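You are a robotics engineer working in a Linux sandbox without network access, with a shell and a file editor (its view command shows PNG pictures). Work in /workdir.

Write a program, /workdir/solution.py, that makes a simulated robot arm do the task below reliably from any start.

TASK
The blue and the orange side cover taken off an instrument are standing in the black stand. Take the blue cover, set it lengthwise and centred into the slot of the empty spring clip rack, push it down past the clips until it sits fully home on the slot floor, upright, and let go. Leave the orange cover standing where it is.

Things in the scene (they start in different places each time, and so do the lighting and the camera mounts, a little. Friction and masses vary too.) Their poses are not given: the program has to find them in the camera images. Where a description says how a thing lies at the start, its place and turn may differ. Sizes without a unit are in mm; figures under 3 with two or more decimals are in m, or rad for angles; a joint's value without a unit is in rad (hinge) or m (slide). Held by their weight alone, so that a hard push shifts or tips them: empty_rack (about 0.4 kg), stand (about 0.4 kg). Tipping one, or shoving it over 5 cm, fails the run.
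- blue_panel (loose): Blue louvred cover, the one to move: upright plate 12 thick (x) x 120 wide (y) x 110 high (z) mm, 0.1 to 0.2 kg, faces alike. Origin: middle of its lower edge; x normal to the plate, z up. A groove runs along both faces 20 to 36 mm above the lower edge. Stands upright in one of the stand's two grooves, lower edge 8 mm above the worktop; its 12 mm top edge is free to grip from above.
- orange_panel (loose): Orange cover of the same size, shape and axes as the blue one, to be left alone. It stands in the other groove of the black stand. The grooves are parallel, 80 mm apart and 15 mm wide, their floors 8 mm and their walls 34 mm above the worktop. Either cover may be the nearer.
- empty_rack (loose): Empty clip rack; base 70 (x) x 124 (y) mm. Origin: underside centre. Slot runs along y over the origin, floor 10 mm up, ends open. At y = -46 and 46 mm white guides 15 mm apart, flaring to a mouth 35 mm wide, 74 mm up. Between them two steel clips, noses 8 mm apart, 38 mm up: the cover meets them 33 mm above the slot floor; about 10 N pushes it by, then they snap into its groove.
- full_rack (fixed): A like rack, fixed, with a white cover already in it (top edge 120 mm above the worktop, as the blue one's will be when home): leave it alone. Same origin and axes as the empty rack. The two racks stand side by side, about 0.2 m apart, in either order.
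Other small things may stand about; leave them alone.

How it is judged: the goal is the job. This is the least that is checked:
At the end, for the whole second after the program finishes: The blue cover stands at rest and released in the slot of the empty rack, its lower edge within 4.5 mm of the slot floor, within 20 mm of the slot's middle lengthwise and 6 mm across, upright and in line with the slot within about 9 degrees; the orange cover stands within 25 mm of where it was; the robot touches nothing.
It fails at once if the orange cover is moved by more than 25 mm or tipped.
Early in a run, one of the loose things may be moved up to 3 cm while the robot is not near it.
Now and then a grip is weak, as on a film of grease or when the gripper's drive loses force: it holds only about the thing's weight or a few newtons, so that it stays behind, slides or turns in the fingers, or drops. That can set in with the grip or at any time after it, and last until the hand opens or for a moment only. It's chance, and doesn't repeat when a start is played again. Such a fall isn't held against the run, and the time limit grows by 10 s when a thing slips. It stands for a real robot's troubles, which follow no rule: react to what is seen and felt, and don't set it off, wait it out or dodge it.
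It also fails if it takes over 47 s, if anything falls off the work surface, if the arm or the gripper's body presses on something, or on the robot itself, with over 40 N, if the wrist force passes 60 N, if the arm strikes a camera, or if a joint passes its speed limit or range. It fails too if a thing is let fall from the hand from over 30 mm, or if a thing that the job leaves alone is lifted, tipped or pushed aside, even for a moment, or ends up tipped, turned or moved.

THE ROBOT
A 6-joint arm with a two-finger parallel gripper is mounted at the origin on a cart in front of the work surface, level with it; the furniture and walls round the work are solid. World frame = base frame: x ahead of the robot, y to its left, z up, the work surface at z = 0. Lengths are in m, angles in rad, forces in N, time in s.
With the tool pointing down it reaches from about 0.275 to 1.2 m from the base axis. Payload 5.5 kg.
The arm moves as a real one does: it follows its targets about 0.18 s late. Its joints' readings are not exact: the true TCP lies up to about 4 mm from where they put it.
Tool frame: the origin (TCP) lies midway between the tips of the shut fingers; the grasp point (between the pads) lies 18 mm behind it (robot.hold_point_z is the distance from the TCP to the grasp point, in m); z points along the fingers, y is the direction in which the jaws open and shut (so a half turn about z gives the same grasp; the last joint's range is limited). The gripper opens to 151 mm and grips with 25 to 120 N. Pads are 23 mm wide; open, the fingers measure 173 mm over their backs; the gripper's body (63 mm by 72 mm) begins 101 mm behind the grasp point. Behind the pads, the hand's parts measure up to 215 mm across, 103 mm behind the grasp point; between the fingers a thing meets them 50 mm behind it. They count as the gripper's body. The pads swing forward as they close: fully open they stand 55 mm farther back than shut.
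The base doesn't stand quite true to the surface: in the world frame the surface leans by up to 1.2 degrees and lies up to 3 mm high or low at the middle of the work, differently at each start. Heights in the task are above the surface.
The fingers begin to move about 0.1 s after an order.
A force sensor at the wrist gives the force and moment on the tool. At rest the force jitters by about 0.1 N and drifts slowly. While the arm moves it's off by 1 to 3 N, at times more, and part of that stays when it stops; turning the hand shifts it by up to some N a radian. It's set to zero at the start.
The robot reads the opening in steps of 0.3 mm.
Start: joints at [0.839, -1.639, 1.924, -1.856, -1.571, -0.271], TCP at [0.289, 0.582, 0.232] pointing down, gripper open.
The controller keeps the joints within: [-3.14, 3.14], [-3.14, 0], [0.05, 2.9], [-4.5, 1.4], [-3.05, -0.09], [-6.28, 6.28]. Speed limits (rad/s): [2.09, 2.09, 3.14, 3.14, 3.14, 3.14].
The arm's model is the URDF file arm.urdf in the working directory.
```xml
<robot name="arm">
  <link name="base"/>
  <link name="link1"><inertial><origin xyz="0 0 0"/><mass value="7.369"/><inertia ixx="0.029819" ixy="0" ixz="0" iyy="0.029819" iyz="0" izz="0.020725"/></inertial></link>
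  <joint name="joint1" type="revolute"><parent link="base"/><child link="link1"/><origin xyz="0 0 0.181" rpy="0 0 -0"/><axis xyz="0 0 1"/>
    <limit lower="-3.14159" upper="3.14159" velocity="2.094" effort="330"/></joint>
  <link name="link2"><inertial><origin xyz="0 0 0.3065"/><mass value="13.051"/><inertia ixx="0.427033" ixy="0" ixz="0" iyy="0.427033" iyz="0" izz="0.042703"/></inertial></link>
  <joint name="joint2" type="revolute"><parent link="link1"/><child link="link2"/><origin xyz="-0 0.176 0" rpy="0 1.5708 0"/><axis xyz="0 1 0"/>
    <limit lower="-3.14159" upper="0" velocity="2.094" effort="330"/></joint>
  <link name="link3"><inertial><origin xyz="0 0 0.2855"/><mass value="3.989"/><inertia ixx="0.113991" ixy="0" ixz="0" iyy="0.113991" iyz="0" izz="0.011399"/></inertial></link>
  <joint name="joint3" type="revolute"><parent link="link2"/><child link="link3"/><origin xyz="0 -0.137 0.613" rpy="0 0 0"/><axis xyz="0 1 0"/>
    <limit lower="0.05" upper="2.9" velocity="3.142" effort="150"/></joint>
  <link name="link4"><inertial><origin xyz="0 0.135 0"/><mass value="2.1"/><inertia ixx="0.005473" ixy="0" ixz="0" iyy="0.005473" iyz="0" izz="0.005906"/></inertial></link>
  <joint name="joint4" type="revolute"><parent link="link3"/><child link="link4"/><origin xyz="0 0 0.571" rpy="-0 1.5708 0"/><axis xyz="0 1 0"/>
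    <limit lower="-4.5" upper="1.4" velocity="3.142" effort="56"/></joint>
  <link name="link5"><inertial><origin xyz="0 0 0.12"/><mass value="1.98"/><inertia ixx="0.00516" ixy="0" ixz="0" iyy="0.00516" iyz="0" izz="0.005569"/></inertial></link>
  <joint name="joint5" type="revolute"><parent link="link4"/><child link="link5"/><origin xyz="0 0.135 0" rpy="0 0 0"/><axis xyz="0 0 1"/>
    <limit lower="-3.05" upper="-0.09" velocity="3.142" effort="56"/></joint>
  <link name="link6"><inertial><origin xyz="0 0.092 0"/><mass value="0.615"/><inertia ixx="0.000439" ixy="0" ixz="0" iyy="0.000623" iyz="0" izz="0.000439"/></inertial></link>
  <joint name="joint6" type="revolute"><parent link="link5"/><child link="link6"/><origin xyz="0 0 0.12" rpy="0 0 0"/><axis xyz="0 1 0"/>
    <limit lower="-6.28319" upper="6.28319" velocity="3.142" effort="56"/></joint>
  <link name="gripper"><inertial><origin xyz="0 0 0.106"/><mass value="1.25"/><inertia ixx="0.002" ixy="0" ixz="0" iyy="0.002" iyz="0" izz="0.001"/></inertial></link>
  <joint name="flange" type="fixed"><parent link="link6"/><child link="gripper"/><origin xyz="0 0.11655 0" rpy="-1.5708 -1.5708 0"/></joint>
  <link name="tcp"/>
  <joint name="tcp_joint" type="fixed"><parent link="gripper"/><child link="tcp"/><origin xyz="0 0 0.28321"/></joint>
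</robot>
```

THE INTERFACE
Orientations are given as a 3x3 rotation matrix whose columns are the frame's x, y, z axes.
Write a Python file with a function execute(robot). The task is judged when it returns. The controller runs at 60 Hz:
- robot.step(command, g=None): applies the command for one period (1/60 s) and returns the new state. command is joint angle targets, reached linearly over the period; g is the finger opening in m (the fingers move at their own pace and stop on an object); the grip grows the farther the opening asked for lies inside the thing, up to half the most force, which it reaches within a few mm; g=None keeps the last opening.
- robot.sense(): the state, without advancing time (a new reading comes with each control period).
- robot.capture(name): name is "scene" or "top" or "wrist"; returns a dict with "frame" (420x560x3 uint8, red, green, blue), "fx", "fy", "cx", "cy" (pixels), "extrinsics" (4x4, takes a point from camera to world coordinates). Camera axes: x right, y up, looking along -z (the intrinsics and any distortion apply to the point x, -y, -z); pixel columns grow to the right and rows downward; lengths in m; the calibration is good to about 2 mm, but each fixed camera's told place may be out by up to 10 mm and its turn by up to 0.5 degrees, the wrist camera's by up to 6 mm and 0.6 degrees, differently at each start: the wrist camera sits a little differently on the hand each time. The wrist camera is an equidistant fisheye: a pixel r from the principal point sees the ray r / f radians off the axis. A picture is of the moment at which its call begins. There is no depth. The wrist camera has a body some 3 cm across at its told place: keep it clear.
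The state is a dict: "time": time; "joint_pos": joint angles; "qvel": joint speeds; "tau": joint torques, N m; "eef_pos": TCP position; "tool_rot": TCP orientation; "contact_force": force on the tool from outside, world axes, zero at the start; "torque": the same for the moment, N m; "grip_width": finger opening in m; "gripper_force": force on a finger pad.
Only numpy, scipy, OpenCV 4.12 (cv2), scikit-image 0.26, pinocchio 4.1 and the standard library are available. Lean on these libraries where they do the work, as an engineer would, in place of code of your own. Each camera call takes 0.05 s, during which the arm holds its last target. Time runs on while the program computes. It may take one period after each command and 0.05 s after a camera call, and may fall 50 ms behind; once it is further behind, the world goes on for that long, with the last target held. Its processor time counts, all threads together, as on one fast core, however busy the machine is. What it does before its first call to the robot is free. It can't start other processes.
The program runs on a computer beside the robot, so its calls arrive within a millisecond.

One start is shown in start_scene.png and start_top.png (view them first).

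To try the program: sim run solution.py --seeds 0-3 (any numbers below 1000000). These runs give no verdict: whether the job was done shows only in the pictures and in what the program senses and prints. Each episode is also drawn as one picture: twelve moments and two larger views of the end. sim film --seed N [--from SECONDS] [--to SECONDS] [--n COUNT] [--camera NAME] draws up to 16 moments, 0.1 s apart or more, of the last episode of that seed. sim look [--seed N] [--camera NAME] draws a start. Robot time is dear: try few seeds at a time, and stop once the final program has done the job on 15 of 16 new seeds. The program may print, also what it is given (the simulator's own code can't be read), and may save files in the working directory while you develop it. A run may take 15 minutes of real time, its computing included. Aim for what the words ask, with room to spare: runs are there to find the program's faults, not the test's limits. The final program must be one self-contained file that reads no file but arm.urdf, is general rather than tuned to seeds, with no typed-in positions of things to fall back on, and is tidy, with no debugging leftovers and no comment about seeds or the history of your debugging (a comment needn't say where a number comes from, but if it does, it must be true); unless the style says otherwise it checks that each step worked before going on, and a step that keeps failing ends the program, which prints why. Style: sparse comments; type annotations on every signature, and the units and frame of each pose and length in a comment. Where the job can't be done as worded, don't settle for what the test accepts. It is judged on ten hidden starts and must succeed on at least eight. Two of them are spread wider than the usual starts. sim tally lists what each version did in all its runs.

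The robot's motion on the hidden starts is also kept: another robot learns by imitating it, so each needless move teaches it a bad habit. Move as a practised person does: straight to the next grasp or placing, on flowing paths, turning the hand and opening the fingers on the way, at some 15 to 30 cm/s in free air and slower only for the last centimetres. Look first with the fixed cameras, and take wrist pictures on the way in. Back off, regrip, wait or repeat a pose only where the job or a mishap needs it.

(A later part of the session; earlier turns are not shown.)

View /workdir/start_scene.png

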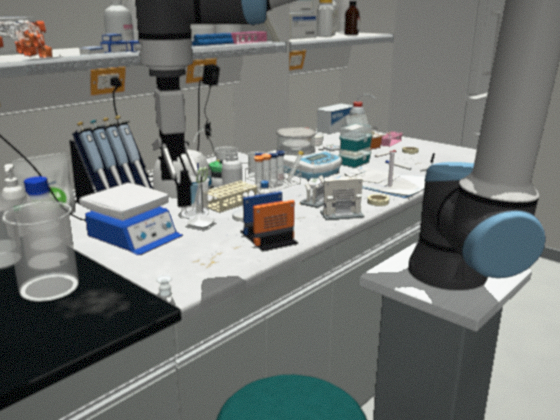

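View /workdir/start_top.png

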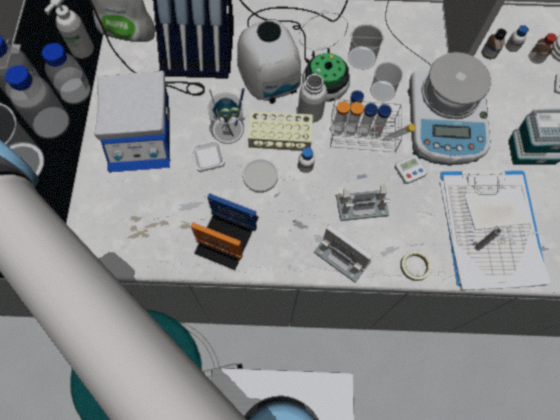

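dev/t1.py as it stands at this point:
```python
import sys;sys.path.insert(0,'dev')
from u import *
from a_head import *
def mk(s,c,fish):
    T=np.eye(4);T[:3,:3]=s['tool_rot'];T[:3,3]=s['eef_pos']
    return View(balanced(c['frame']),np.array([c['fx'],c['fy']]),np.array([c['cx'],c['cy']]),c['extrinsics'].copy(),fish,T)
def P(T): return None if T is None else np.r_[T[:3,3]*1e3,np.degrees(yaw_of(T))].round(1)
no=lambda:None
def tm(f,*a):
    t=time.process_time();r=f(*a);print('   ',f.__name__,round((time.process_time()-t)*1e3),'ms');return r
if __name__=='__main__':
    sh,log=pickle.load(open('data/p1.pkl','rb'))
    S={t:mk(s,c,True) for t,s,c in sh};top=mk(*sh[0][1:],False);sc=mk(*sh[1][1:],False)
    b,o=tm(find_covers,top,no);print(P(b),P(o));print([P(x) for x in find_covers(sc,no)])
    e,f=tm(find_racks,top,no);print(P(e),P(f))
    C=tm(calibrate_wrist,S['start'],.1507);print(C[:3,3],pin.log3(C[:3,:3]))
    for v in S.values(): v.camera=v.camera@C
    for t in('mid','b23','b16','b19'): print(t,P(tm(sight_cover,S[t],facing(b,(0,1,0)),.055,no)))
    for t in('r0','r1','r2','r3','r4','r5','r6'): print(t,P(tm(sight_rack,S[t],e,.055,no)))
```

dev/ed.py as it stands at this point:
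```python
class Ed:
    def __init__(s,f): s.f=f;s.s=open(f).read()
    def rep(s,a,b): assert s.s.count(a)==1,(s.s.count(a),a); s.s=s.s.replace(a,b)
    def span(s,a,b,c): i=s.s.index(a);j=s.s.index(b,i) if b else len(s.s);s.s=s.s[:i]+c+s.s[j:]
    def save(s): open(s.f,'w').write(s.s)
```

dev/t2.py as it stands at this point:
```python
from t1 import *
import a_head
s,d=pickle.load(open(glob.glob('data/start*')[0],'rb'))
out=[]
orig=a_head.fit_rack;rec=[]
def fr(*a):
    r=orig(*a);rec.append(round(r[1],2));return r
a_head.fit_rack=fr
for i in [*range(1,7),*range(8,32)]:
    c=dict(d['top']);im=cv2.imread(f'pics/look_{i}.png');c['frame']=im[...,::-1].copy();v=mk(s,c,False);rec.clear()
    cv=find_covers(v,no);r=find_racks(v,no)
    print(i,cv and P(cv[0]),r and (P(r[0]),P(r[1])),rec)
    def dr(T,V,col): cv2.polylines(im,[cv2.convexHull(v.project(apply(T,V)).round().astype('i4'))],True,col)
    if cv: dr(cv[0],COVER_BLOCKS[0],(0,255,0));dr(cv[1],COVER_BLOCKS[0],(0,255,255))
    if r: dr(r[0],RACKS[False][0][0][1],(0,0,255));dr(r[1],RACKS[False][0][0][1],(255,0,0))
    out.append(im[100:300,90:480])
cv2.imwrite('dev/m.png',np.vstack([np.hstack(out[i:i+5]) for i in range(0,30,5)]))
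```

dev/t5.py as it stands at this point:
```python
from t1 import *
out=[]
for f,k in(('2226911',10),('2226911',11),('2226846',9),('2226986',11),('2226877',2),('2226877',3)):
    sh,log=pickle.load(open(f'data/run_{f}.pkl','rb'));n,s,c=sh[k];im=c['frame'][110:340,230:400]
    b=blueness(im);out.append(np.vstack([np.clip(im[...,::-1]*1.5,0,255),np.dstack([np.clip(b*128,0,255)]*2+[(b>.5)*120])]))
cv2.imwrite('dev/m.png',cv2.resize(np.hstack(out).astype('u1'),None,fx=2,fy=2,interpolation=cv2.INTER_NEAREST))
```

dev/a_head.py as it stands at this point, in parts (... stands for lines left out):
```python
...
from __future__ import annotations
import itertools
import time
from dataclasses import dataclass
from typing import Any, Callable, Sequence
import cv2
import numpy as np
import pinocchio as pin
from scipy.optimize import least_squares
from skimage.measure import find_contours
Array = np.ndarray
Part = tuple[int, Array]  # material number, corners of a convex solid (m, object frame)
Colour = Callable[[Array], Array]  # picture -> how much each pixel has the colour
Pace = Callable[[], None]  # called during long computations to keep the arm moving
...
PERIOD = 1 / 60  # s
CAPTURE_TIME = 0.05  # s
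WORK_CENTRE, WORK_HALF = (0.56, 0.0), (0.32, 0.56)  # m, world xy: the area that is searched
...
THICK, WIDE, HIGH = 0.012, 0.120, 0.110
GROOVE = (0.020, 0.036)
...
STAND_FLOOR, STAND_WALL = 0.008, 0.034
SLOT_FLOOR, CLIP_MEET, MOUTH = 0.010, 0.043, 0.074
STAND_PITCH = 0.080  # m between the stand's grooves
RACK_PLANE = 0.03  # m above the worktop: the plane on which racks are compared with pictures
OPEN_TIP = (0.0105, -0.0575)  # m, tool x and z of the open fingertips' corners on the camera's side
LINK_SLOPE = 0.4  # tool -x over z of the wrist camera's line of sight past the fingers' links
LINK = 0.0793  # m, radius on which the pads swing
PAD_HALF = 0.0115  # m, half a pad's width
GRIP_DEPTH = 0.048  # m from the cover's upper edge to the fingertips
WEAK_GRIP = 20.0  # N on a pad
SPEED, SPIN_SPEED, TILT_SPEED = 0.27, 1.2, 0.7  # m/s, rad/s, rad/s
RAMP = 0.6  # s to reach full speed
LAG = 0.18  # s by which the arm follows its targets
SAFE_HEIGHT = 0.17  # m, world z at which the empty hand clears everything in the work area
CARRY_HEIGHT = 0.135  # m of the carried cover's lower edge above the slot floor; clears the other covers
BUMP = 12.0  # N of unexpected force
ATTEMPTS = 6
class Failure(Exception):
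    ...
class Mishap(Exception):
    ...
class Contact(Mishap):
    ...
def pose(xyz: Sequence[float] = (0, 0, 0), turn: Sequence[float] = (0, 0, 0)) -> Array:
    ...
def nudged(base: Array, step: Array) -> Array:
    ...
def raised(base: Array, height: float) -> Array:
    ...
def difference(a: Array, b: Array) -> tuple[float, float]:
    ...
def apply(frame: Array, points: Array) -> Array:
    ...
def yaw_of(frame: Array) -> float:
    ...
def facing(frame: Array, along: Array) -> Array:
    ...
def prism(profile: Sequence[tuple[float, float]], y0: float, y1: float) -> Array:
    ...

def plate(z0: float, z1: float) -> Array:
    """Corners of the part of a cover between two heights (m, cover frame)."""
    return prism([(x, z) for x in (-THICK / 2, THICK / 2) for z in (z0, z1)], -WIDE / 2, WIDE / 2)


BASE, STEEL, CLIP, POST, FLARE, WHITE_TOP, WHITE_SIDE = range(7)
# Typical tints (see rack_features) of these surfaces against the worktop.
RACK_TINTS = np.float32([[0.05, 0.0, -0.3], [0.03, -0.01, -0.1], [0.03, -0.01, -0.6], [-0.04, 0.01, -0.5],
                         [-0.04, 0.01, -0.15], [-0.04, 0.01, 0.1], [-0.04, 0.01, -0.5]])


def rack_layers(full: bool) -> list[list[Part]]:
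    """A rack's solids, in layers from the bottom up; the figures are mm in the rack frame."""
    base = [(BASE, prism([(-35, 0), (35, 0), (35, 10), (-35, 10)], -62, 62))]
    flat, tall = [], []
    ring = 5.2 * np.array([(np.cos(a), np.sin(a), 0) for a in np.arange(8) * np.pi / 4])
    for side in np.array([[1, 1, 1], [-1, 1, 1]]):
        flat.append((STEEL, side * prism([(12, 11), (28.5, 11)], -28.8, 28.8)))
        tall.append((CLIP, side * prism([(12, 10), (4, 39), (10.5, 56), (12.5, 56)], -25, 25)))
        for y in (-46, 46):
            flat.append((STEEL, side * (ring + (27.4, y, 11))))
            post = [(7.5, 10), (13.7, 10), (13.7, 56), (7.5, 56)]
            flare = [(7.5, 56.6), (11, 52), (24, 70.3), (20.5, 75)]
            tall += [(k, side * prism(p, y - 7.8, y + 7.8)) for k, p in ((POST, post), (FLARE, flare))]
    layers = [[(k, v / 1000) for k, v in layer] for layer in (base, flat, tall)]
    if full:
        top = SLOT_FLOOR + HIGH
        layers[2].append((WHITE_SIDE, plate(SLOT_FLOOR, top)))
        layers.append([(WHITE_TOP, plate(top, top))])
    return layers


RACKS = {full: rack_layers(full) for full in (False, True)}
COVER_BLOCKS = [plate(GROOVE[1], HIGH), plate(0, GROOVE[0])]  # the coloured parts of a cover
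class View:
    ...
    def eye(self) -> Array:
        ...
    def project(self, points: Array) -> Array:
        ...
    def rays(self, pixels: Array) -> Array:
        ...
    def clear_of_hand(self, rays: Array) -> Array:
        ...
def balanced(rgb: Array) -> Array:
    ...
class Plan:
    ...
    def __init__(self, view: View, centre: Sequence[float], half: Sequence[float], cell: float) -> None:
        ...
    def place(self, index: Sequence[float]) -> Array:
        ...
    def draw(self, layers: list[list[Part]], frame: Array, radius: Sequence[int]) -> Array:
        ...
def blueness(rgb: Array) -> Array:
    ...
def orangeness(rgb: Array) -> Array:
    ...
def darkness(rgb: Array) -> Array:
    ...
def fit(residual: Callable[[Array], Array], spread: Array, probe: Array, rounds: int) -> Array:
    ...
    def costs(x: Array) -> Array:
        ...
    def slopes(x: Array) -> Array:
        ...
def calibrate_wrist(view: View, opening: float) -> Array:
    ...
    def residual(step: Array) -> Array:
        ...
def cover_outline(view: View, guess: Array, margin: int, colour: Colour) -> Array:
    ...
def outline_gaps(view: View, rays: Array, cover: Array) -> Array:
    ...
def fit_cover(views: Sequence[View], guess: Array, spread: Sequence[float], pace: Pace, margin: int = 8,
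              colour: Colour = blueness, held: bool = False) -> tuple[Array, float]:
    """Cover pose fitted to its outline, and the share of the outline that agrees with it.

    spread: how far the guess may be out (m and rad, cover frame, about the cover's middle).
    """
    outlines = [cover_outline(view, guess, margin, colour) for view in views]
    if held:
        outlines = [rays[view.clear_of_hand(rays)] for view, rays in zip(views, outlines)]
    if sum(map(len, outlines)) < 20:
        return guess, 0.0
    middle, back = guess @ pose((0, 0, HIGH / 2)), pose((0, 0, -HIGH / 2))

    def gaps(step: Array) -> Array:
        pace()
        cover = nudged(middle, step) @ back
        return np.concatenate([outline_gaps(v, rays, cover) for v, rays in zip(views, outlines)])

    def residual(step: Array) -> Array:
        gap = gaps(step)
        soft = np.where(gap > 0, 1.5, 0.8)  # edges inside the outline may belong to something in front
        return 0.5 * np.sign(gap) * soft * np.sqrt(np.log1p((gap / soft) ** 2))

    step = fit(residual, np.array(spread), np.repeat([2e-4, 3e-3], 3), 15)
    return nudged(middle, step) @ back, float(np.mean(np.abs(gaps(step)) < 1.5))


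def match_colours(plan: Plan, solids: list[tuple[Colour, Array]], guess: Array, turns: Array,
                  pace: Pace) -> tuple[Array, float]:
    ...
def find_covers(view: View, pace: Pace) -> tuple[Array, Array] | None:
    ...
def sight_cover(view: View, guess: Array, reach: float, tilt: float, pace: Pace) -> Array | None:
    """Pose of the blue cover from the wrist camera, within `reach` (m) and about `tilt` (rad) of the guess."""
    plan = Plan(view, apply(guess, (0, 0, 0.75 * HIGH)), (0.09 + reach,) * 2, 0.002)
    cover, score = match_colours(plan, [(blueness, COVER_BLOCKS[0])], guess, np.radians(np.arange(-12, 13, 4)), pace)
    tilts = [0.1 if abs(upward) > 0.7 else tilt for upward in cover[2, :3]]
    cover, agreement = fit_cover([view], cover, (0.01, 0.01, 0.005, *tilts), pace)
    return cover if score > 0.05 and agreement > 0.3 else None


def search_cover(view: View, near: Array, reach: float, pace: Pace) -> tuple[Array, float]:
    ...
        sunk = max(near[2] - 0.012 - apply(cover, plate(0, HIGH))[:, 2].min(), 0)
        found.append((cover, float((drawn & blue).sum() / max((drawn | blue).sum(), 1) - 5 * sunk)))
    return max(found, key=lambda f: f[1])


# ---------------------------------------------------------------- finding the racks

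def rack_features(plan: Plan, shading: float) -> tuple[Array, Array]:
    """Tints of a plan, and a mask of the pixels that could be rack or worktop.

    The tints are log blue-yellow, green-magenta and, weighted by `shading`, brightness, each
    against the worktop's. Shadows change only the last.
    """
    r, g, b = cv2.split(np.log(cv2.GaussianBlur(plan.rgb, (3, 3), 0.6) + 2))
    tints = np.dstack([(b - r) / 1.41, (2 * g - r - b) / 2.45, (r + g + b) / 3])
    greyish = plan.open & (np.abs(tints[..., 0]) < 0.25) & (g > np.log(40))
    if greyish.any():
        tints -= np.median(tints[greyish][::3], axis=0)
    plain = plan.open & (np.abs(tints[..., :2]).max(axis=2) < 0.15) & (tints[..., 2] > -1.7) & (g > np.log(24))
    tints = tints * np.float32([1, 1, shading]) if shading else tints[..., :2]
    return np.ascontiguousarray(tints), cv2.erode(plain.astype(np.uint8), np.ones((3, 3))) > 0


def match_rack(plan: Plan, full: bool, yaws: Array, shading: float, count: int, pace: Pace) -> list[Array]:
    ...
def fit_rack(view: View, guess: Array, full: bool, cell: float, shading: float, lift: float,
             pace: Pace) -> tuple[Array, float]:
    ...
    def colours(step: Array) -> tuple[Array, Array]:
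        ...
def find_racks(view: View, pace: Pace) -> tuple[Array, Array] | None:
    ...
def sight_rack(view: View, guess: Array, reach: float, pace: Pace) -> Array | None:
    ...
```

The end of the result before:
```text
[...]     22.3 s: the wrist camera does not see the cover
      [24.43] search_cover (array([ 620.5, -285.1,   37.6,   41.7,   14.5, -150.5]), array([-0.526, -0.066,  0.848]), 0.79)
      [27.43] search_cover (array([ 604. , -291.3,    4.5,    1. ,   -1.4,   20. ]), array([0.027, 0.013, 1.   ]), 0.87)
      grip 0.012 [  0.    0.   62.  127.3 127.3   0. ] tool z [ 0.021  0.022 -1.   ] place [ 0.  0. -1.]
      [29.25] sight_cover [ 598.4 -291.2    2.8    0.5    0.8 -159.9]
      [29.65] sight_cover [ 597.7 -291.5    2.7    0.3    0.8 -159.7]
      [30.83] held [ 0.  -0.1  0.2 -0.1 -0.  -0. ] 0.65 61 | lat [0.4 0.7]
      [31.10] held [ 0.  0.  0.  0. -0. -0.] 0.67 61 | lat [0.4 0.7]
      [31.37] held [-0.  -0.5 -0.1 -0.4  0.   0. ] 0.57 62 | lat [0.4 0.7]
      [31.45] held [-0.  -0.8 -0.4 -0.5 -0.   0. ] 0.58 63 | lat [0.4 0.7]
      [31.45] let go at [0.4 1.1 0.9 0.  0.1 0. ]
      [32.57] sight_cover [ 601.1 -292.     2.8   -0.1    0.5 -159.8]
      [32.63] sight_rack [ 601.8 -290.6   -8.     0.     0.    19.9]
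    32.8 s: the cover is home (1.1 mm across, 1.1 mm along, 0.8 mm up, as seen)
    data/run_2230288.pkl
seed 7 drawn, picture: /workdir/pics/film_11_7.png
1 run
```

```bash
cd /workdir; cat > dev/pics.py <<'E'
from t1 import *
I=[]
for a in sys.argv[1:]:
    f,ts=a.split(':');sh,log=pickle.load(open(f'data/run_{f}.pkl','rb'))
    for t in ts.split(','):
        k=max(i for i,x in enumerate(sh) if x[1]['time']<=float(t));im=sh[k][2]['frame'][...,::-1].copy();cv2.putText(im,f"{k} {sh[k][1]['time']:.2f}",(5,20),0,.6,(0,0,255),2);I.append(im)
I+= [I[0]*0]*(-len(I)%3)
cv2.imwrite('dev/m.png',np.vstack([np.hstack(I[i:i+3]) for i in range(0,len(I),3)]))
E
python3 dev/pics.py 2228842:9.5,10.4 2230288:7.8,10.7,13.98,18.5,21.1,22.27,24.4
cat > dev/t7.py <<'E'
from t1 import *
import a_head
orig=a_head.fit_rack
def fr(*a):
    r=orig(*a);print('      ',P(a[1]),P(r[0]),round(r[1],2));return r
a_head.fit_rack=fr
sh,log=pickle.load(open(f'data/run_2228842.pkl','rb'));V=[mk(s,c,n=='wrist') for n,s,c in sh]
C=calibrate_wrist(V[1],.1507);out=[]
for t in(9.5,10.4,11.2):
    v=V[max(i for i,x in enumerate(sh) if x[1]['time']<=t)];v.camera=v.camera@C;rack=pose((.5296,-.0669,-.003),(0,0,-.07))
    print(P(sight_rack(v,rack,.055,no)))
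    p=Plan(v,apply(rack,(0,0,.03)),(.135,.135),.002);t,m=rack_features(p,0)
    a=np.dstack([128+t[...,0]*1200,128+t[...,1]*1200,128-t[...,0]*1200])*m[...,None]
    out.append(np.vstack([p.rgb[...,::-1],a]))
cv2.imwrite('dev/m2.png',cv2.resize(np.clip(np.hstack(out),0,255).astype('u1'),None,fx=3,fy=3))
E
python3 dev/t7.py; sim film --seed 7 --from 5 --to 23 --n 16 --camera scene
```

View /workdir/dev/m.png

View /workdir/dev/m2.png

```text
       [499.6 -63.9  -3.  -19. ] [501.8 -58.    9.1 -19.7] 0.24
       [496.6 -75.9  -3.  -19. ] [497.7 -72.    2.4 -21.2] 0.15
       [487.6 -57.9  -3.    1. ] [488.5 -55.    5.1  -1.8] 0.27
None
       [511.6 -54.9  -3.   -4. ] [511.3 -56.   -7.8  -3.6] 0.58
       [526.6 -57.9  -3.  -19. ] [525.2 -58.5  -7.3 -21.6] 0.31
       [499.6 -57.9  -3.  -19. ] [500.8 -55.8  -2.2 -18. ] 0.17
[511.3 -56.   -7.8  -3.6]
       [511.6 -54.9  -3.   -4. ] [512.7 -56.1  -8.6  -4.7] 0.58
       [487.6 -57.9  -3.    1. ] [488.4 -54.7  12.3   0.2] 0.21
       [499.6 -60.9  -3.  -19. ] [501.5 -54.9   8.6 -20.1] 0.23
[512.7 -56.1  -8.6  -4.7]
picture: /workdir/pics/part_0_7.png
```

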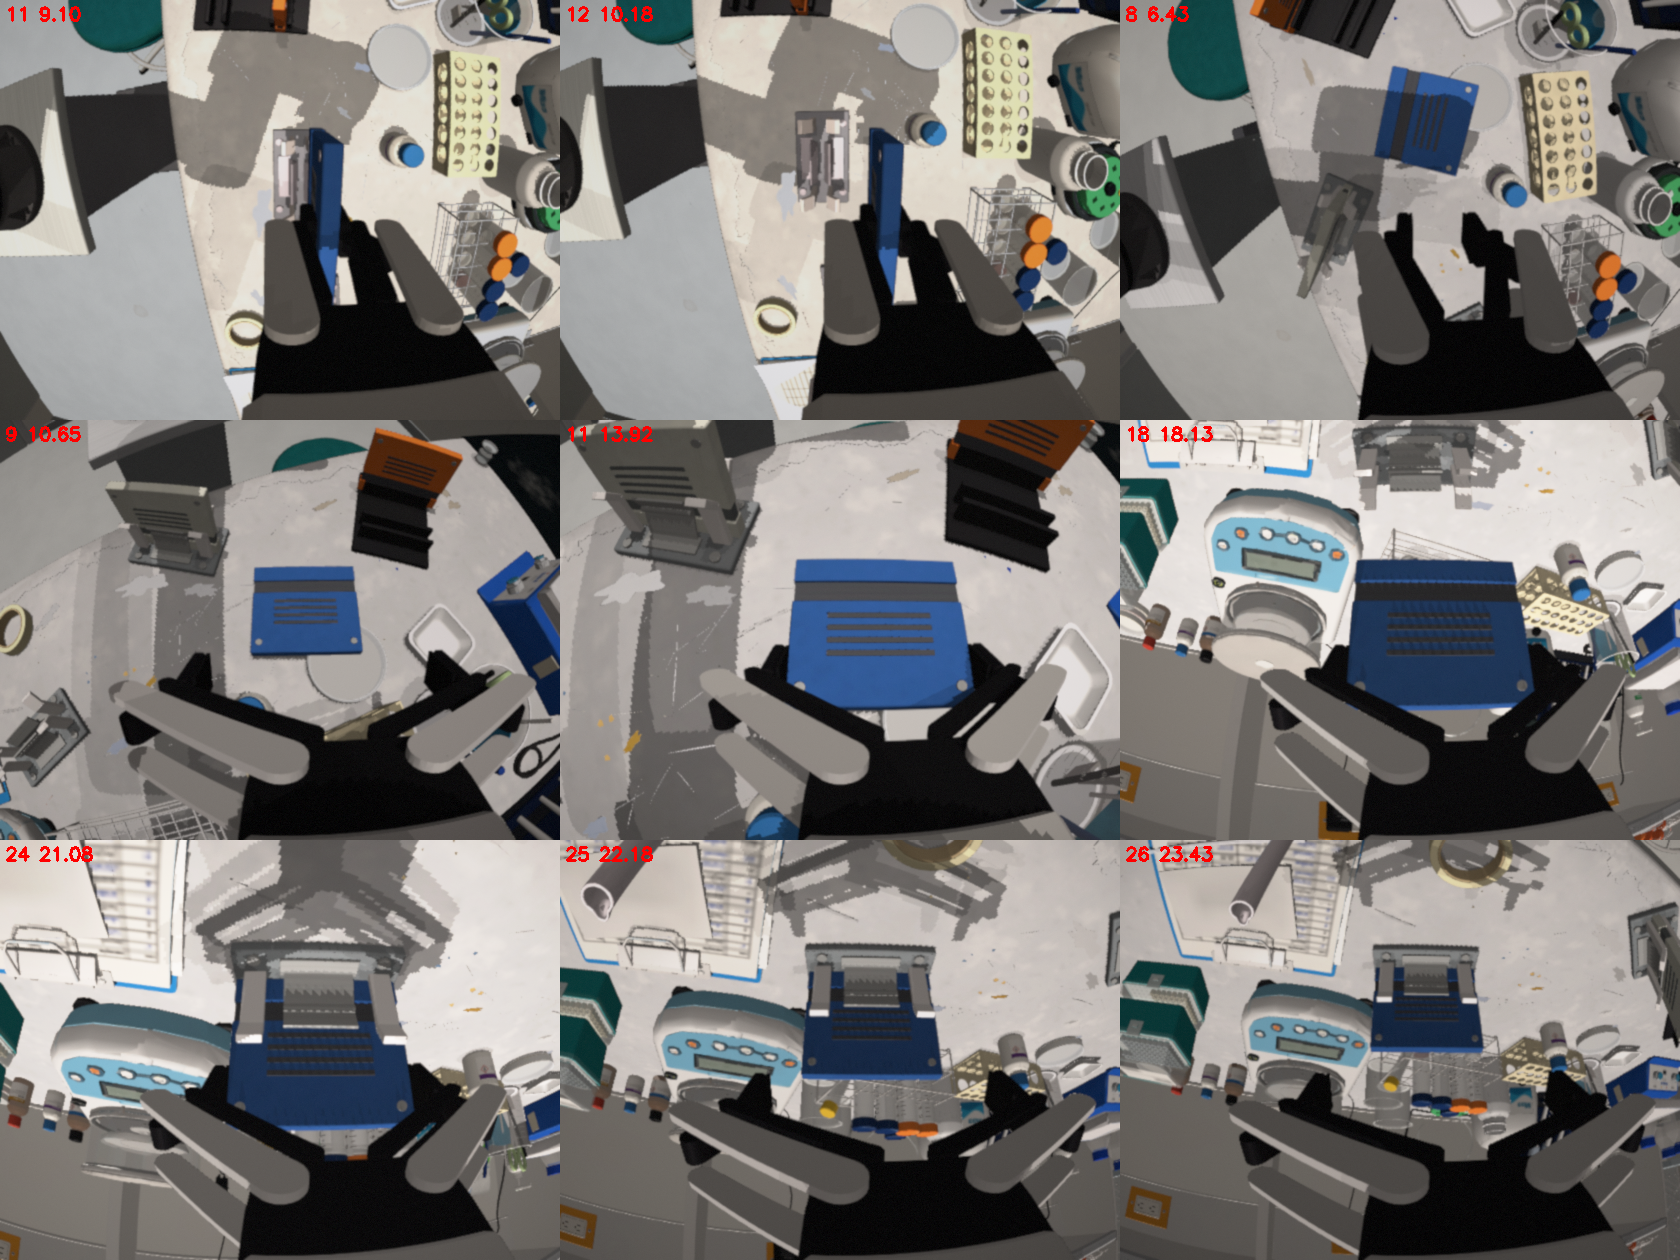

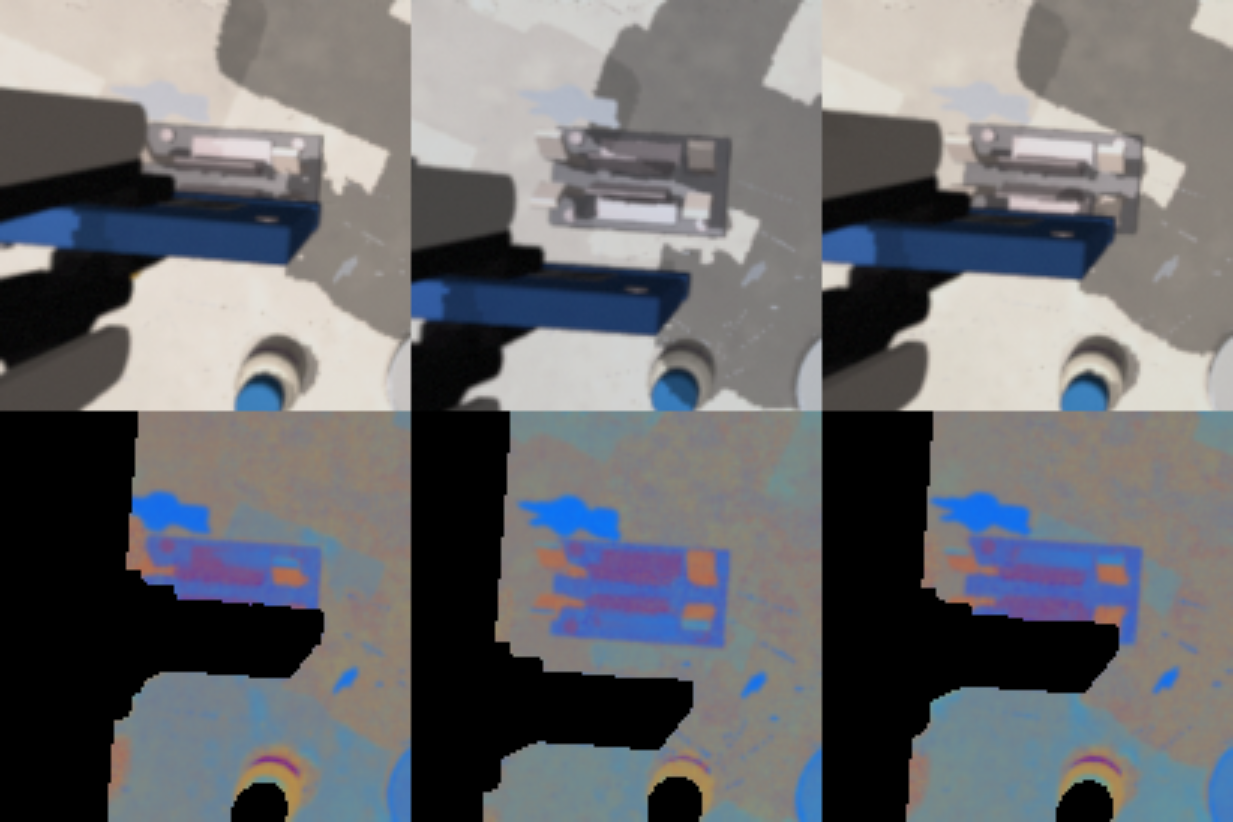

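```bash
cd /workdir; python3 - <<'E'
import sys;sys.path.insert(0,'dev')
from ed import Ed
e=Ed('dev/a_head.py')
e.span("# Typical tints (see","\n\ndef rack_layers","")
e.rep('''    return nudged(middle, step) @ back, float(np.mean(np.abs(gaps(step)) < 1.5))''','''    gap = gaps(step)
    return nudged(middle, step) @ back, float(np.sum(np.abs(gap) < 1.5) / np.where(gap < -1.5, 0.2, 1).sum())''')
e.rep("agreement > 0.3","agreement > 0.35")
e.span("def rack_features",None,'''def rack_features(plan: Plan) -> tuple[Array, Array]:
    """Tints of a plan, and a mask of the pixels that could be rack or worktop.

    The tints are log blue-yellow, green-magenta and a little of the brightness, each against
    the worktop's. Shadows change only the last.
    """
    r, g, b = cv2.split(np.log(cv2.GaussianBlur(plan.rgb, (3, 3), 0.6) + 2))
    tints = np.dstack([(b - r) / 1.41, (2 * g - r - b) / 2.45, 0.08 * g])
    greyish = plan.open & (np.abs(tints[..., 0]) < 0.25) & (g > np.log(40))
    if greyish.any():
        tints -= np.median(tints[greyish][::3], axis=0)
    plain = plan.open & (np.abs(tints).max(axis=2) < 0.14) & (g > np.log(24))
    return tints, cv2.erode(plain.astype(np.uint8), np.ones((3, 3))) > 0


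def edge_field(image: Array, faint: float) -> Array:
    """Cosine and sine of twice the edge direction, fading where the slope per pixel is below `faint`."""
    dx, dy = (cv2.Sobel(image, -1, *axis, scale=1 / 8) for axis in ((1, 0), (0, 1)))
    field = np.dstack([(dx ** 2 - dy ** 2).sum(axis=2), (2 * dx * dy).sum(axis=2)])
    return field / (np.linalg.norm(field, axis=2, keepdims=True) + faint ** 2)


def edge_match(tints: Array, plain: Array, shares: Array) -> Array:
    """How well a drawing's edges agree with the picture's at each offset; about 1 if all do."""
    model = edge_field(shares, 0.2)
    strength = np.linalg.norm(model, axis=2)
    shown = cv2.matchTemplate(plain.astype(np.float32), strength, cv2.TM_CCORR)
    agreed = cv2.matchTemplate(tints, model, cv2.TM_CCORR)
    return agreed / (0.85 * shown + 0.15 * strength.sum())


def match_rack(plan: Plan, full: bool, yaws: Array, count: int, pace: Pace) -> list[Array]:
    """The `count` rack poses, on the plan and with one of the yaws (rad), whose edges agree best."""
    tints, plain = rack_features(plan)
    edges = edge_field(tints, 0.006) * plain[..., None]
    radius, height = int(0.08 / plan.cell), plan.centre[2] - RACK_PLANE
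    layers = []
    for yaw in yaws:
        pace()
        shares = plan.draw(RACKS[full], pose((*plan.centre[:2], height), (0, 0, yaw)), (radius, radius))
        layers.append(edge_match(edges, plain, shares))
    scores, best = np.max(layers, axis=0), yaws[np.argmax(layers, axis=0)]
    poses = []
    for _ in range(count):
        row, column = map(int, np.unravel_index(scores.argmax(), scores.shape))
        poses.append(pose((*plan.place((row + radius, column + radius))[:2], height), (0, 0, best[row, column])))
        cv2.circle(scores, (column, row), 4, -1, -1)
    return poses


def fit_rack(view: View, guess: Array, full: bool, pace: Pace) -> tuple[Array, float]:
    """Rack pose fitted with each surface's colour left free, and a score from 0 to 1."""
    # The wrist camera is near enough to judge height, and sees the hand's shadow on the rack.
    cell, lift, channels = (0.002, 0.004, 2) if view.fisheye else (0.003, 0, 3)
    plan = Plan(view, apply(guess, (0, 0, RACK_PLANE)), (0.095, 0.095), cell)
    tints, plain = rack_features(plan)
    drawn = plan.draw(RACKS[full], guess, plan.radius).sum(axis=2) > 0.5
    around = cv2.distanceTransform((~drawn).astype(np.uint8), cv2.DIST_L2, 3) < 0.012 / cell
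    used = plain & around
    if used.sum() < (0.12 if view.fisheye else 0.6) * around.sum():
        return guess, 0.0
    seen = tints[used][:, :channels]

    def trust(misfit: Array) -> Array:
        """Weights that discount stains and the like."""
        return 1 / np.sqrt(1 + (misfit ** 2).sum(axis=1, keepdims=True) / 0.025 ** 2)

    def residual(step: Array) -> Array:
        pace()
        shares = plan.draw(RACKS[full], nudged(guess, step), plan.radius)[used]
        shares = np.hstack([shares, np.ones_like(shares[:, :1])])
        weighted = shares
        for _ in range(2):
            colours = np.linalg.solve(weighted.T @ shares + 0.3 * np.eye(shares.shape[1]), weighted.T @ seen)
            misfit = shares @ colours.astype(np.float32) - seen
            weighted = shares * trust(misfit) ** 2
        return (misfit * trust(misfit)).ravel()

    step = fit(lambda s: residual(s) / 0.03, np.array([0.02, 0.02, lift, 0, 0, 0.2]), cell * np.array([1, 1, 4, 1, 1, 20]), 5)
    rack, plainly = nudged(guess, step), seen - seen.mean(axis=0)
    explained = 1 - np.sum(residual(step) ** 2) / np.sum((plainly * trust(plainly)) ** 2)
    edges = edge_match(edge_field(tints, 0.006) * plain[..., None], plain, plan.draw(RACKS[full], rack, plan.radius))
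    return rack, float(np.sqrt(max(explained, 0) * max(edges.item(), 0)))


def find_racks(view: View, pace: Pace) -> tuple[Array, Array] | None:
    """Poses of the empty and the full rack, from the top camera."""
    plan, yaws = Plan(view, (*WORK_CENTRE, RACK_PLANE), WORK_HALF, 0.004), np.radians(np.arange(-90, 90, 7.5))
    found = [[fit_rack(view, guess, full, pace) for guess in match_rack(plan, full, yaws, 4, pace)] for full in (False, True)]
    pairs = [(a + b, empty, full) for (empty, a), (full, b) in itertools.product(*found)
             if min(a, b) > 0.3 and np.linalg.norm(empty[:2, 3] - full[:2, 3]) > 0.09]
    return max(pairs, key=lambda p: p[0])[1:] if pairs else None


def sight_rack(view: View, guess: Array, reach: float, pace: Pace) -> Array | None:
    """Pose of the empty rack from the wrist camera, within `reach` (m) of the guess."""
    starts = [guess]
    if reach:
        plan = Plan(view, apply(guess, (0, 0, RACK_PLANE)), (0.08 + reach,) * 2, 0.003)
        starts = match_rack(plan, False, yaw_of(guess) + np.radians(np.arange(-15, 16, 5)), 3, pace)
    best = (guess, 0.0)
    for start in starts:
        best = max(best, fit_rack(view, start, False, pace), key=lambda f: f[1])
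        if best[1] > 0.55:
            break
    return best[0] if best[1] > 0.4 else None
''')
e.rep("def edge_match(tints:","def edge_match(edges:");e.rep("cv2.matchTemplate(tints, model","cv2.matchTemplate(edges, model")
e.save()
E
cat > dev/t8.py <<'E'
from t1 import *
import a_head
orig=a_head.fit_rack;rec=[]
def fr(*a):
    r=orig(*a);rec.append(round(r[1],2));return r
a_head.fit_rack=fr
rng=np.random.default_rng(0)
for f in sorted(glob.glob('data/run_*'))[int(sys.argv[1]):]:
    sh,log=pickle.load(open(f,'rb'));V=[mk(s,c,n=='wrist') for n,s,c in sh];C=calibrate_wrist(V[1],.1507)
    rec.clear();t=time.process_time();rack=find_racks(V[0],no)[0];print(f,P(rack),rec,round(time.process_time()-t,2))
    for v,(n,s,c) in zip(V,sh):
        if v.fisheye and np.linalg.norm(v.hand[:2,3]-rack[:2,3])<.075 and v.hand[2,3]>.12:
            v.camera=v.camera@C;rec.clear();t=time.process_time()
            r=sight_rack(v,pose((*rng.uniform(-.012,.012,2),-.003))@rack@pose(turn=(0,0,rng.uniform(-.1,.1))),.055,no);t=time.process_time()-t
            print('    ',round(s['time'],1),P(r),rec,round(t,2),'wrong:',[round(orig(v,(rack if r is None else r)@pose((d,0,0)),False,no)[1],2) for d in(-.035,.03)])
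E
export OMP_NUM_THREADS=1 OPENBLAS_NUM_THREADS=1; python3 dev/t8.py 0;python3 dev/t2.py | cut -c1-190
```

```text
data/run_2222652.pkl [467.1  71.6   0.  -14.8] [0.69, 0.0, 0.34, 0.45, 0.67, 0.36, 0.0, 0.38] 0.89
     6.1 [493.3  48.   -9.8 -14.1] [0.63] 0.13 wrong: [0.11, 0.14]
data/run_2222764.pkl [ 441.7 -171.3    0.    13.9] [0.35, 0.37, 0.67, 0.18, 0.71, 0.0, 0.2, 0.0] 0.92
     6.9 [ 436.9 -186.2   -4.2   14.8] [0.67] 0.11 wrong: [0.21, 0.31]
     7.5 [ 437.4 -185.8   -4.3   14.6] [0.69] 0.11 wrong: [0.18, 0.08]
     11.8 [ 435.5 -186.    -5.    14.9] [0.7] 0.14 wrong: [0.15, 0.14]
data/run_2226846.pkl [467.1  71.6   0.  -14.8] [0.69, 0.0, 0.34, 0.45, 0.67, 0.36, 0.0, 0.38] 0.91
     5.7 [493.1  48.   -8.5 -14.1] [0.59] 0.12 wrong: [0.13, 0.08]
     6.2 [492.6  47.7  -6.6 -14.2] [0.63] 0.13 wrong: [0.18, 0.07]
     9.3 [493.5  48.1  -8.  -14.2] [0.67] 0.14 wrong: [0.16, 0.2]
data/run_2226877.pkl [605.  -76.7   0.   -8.5] [0.73, 0.37, 0.33, 0.0, 0.7, 0.34, 0.0, 0.35] 0.92
     6.0 [621.7 -77.9  -2.8  -8.3] [0.58] 0.13 wrong: [0.0, 0.08]
     6.5 [621.9 -77.9  -4.3  -8.1] [0.57] 0.12 wrong: [0.1, 0.1]
     9.5 [621.8 -77.7  -2.8  -7.4] [0.6] 0.12 wrong: [0.1, 0.1]
data/run_2226911.pkl [ 615.2 -263.1    0.    17.6] [0.49, 0.66, 0.0, 0.0, 0.69, 0.0, 0.34, 0.0] 0.73
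     6.8 [ 646.1 -274.1   -5.    19.1] [0.62] 0.14 wrong: [0.1, 0.07]
     7.3 [ 645.6 -272.9   -1.2   19.2] [0.65] 0.15 wrong: [0.14, 0.11]
     10.8 [ 644.  -273.2   -2.5   19.6] [0.71] 0.13 wrong: [0.14, 0.19]
data/run_2226986.pkl [ 565.9 -275.4    0.    18.4] [0.0, 0.0, 0.0, 0.63, 0.66, 0.0, 0.0, 0.0] 0.64
     6.9 [ 573.2 -264.4   -7.9   19.3] [0.67] 0.12 wrong: [0.17, 0.09]
     7.4 [ 573.4 -263.7  -10.3   19.2] [0.73] 0.14 wrong: [0.16, 0.08]
     10.7 [ 573.2 -264.    -9.4   19.5] [0.72] 0.11 wrong: [0.15, 0.14]
data/run_2228842.pkl [535.5 -67.6   0.   -4.9] [0.6, 0.0, 0.24, 0.0, 0.67, 0.0, 0.63, 0.38] 0.79
     9.1 [512.7 -56.1  -6.4  -4.3] [0.61] 0.12 wrong: [0.28, 0.29]
     10.2 [511.7 -55.8  -6.7  -4. ] [0.68] 0.13 wrong: [0.23, 0.25]
     11.1 [512.3 -55.6  -5.7  -4.2] [0.67] 0.13 wrong: [0.32, 0.32]
     14.3 [512.3 -55.6  -7.8  -5.2] [0.59] 0.12 wrong: [0.16, 0.16]
data/run_2229303.pkl [ 517.9 -131.4    0.   -17.6] [0.71, 0.0, 0.0, 0.0, 0.66, 0.0, 0.0, 0.29] 0.7
     6.2 [ 538.2 -130.9   -1.5  -17.9] [0.72] 0.15 wrong: [0.12, 0.09]
     6.8 [ 538.3 -130.3    0.8  -17.5] [0.74] 0.13 wrong: [0.15, 0.06]
     10.2 [ 537.  -130.2   -0.7  -17.5] [0.74] 0.14 wrong: [0.13, 0.14]
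data/run_2230288.pkl [755.1  48.3   0.   -0.8] [0.38, 0.0, 0.0, 0.0, 0.37, 0.3, 0.0, 0.68] 0.81
1 [482.1 202.1   8.  175.4] (array([ 441.6, -171.3,    0. ,   13.9]), array([544.7, -32.2,   0. ,  -4.2])) [0.36, 0.37, 0.67, 0.17, 0.71, 0.0, 0.19, 0.21]
2 [ 532.5  414.9    8.  -147.3] (array([507.1,  80.4,   0. , -12.5]), array([694.8, -82.7,   0. ,  24.9])) [0.7, 0.32, 0.31, 0.06, 0.66, 0.41, 0.42, 0.53]
3 [578.9 213.1   8.  159.8] None [0.0, 0.39, 0.21, 0.0, 0.63, 0.0, 0.0, 0.28]
4 [ 539.1  187.5    8.  -174.9] (array([623.7, -64.4,   0. ,  -9.3]), array([ 615.2, -233.2,    0. ,  -15.1])) [0.73, 0.33, 0.32, 0.43, 0.69, 0.0, 0.37, 0.29]
5 [545.9 199.2   8.  165.9] (array([ 637.4, -241. ,    0. ,   21.2]), array([574.7, -68. ,   0. ,  13. ])) [0.69, 0.49, 0.0, 0.0, 0.7, 0.0, 0.3, 0.0]
6 [444.5 210.3   8.   -7.9] (array([551.3, -50.7,   0. ,  -2.2]), array([ 547. , -256.5,    0. ,    3.1])) [0.58, 0.0, 0.0, 0.24, 0.66, 0.0, 0.45, 0.0]
8 [518.9 380.7   8.   -9.6] (array([ 537.1, -108.3,    0. ,  -21.1]), array([561.7, 134.6,   0. ,   3.3])) [0.69, 0.0, 0.0, 0.0, 0.63, 0.49, 0.0, 0.0]
9 [534.6 262.9   8.  149.5] (array([ 671.4, -250. ,    0. ,   25. ]), array([457. , -19.9,   0. , -30.9])) [0.36, 0.46, 0.62, 0.0, 0.7, 0.0, 0.38, 0.0]
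10 [410.4 307.2   8.   21.7] (array([ 644.4, -157.9,    0. ,   -6.2]), array([558.9,  34.5,   0. ,  27. ])) [0.67, 0.47, 0.0, 0.0, 0.69, 0.0, 0.48, 0.28]
11 [500.3 145.    8.   -9.1] (array([ 638.1, -141. ,    0. ,  -10.9]), array([ 479.8, -108.5,    0. ,  -29.5])) [0.63, 0.23, 0.0, 0.0, 0.67, 0.0, 0.0, 0.0]
12 [530.3 142.9   8.  148. ] (array([ 659.2, -189.8,    0. ,  -10. ]), array([456. , -86.8,   0. , -27.5])) [0.34, 0.33, 0.68, 0.16, 0.7, 0.0, 0.43, 0.0]
13 [423.1 195.6   8.  -19.8] (array([744.7,  49.6,   0. ,  -0.8]), array([518.2, -76. ,   0. ,  16.7])) [0.36, 0.31, 0.0, 0.16, 0.62, 0.0, 0.31, 0.0]
14 [577.5 189.    8.  171.1] (array([757.4,  17.6,   0. ,  -5.3]), array([ 662.3, -104.1,    0. ,   13.3])) [0.39, 0.0, 0.0, 0.0, 0.63, 0.0, 0.0, 0.0]
15 [530.8 193.3   8.  177.7] (array([788. ,  -2.5,   0. ,  -5.3]), array([522.2, -94.8,   0. ,  -1.4])) [0.33, 0.31, 0.0, 0.0, 0.71, 0.0, 0.28, 0.0]
16 [461.9 304.4   8.   29.9] (array([521.8,  -0.9,   0. , -10.4]), array([ 654.8, -100. ,    0. ,   14.6])) [0.71, 0.3, 0.42, 0.31, 0.67, 0.0, 0.33, 0.0]
17 [501.5 403.5   8.  -29.6] (array([ 607.6, -252.7,    0. ,   -6.7]), array([491.2,  95.5,   0. , -17.3])) [0.69, 0.49, 0.0, 0.0, 0.75, 0.0, 0.0, 0.0]
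18 [540.9 141.9   8.  168.1] (array([ 636.2, -112.6,    0. ,    5.3]), array([ 495.2, -111.6,    0. ,   14.9])) [0.65, 0.0, 0.4, 0.0, 0.28, 0.66, 0.0, 0.34]
19 [444.6 267.2   8.   -2.9] (array([ 652.2, -177.8,    0. ,    3.7]), array([532. ,  10.7,   0. ,  -8.6])) [0.69, 0.27, 0.27, 0.4, 0.68, 0.4, 0.32, 0.0]
20 [466.8 256.2   8.  -28.2] (array([ 599. , -208.3,    0. ,    7.6]), array([507.2, -42.9,   0. , -27.2])) [0.0, 0.29, 0.61, 0.44, 0.67, 0.0, 0.37, 0.0]
21 [457.  359.7   8.  -16.1] (array([455.6,  91.3,   0. ,  -2.2]), array([ 574.4, -132.2,    0. ,  -14.9])) [0.67, 0.0, 0.0, 0.4, 0.69, 0.44, 0.0, 0.0]
22 [407.3 210.5   8.    9.3] (array([ 588.4, -191.6,    0. ,   16.2]), array([507.3, -40.6,   0. ,   7.8])) [0.29, 0.27, 0.56, 0.34, 0.56, 0.24, 0.22, 0.0]
23 [463.9 297.3   8.  -29.8] None [0.6, 0.36, 0.26, 0.0, 0.0, 0.0, 0.0, 0.22]
24 [484.  229.9   8.    2.2] (array([438.9, -77. ,   0. ,  -5.5]), array([ 532.1, -207.3,    0. ,   -7.7])) [0.66, 0.0, 0.0, 0.0, 0.65, 0.0, 0.51, 0.0]
25 [521.4 196.4   8.  156.4] (array([ 623. , -187.1,    0. ,    2.2]), array([497.7, -60.7,   0. , -26.9])) [0.62, 0.34, 0.32, 0.42, 0.67, 0.23, 0.18, 0.0]
26 [ 528.6  183.8    8.  -171.9] (array([ 591. , -243.4,    0. ,  -20.9]), array([569.2, -76.5,   0. ,  14.8])) [0.67, 0.0, 0.0, 0.0, 0.59, 0.0, 0.0, 0.46]
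27 [ 528.5  124.1    8.  -172.9] (array([ 481.1, -159.6,    0. ,    4.8]), array([615.6, -81.5,   0. ,   5.8])) [0.27, 0.26, 0.39, 0.51, 0.54, 0.44, 0.29, 0.17]
28 [438.3 328.9   8.   21.9] (array([521.4,   6.3,   0. ,   0.1]), array([623.6, -74.4,   0. ,   3.3])) [0.72, 0.35, 0.32, 0.4, 0.7, 0.0, 0.52, 0.0]
29 [573.5 210.3   8.  167.4] (array([534.9, -17.8,   0. ,   2.8]), array([769.2,  31.9,   0. ,  -0.4])) [0.27, 0.0, 0.45, 0.0, 0.64, 0.41, 0.0, 0.0]
30 [499.2 414.9   8.  175.1] (array([477.1, 110.1,   0. ,  -9.7]), array([571. , -51.6,   0. ,   1.1])) [0.68, 0.32, 0.42, 0.34, 0.72, 0.0, 0.27, 0.34]
31 [522.8 363.3   8.  166.9] (array([ 537.7, -297.7,    0. ,   13.2]), array([539.9,  90.2,   0. ,  15.2])) [0.48, 0.0, 0.0, 0.68, 0.71, 0.0, 0.0, 0.0]
```

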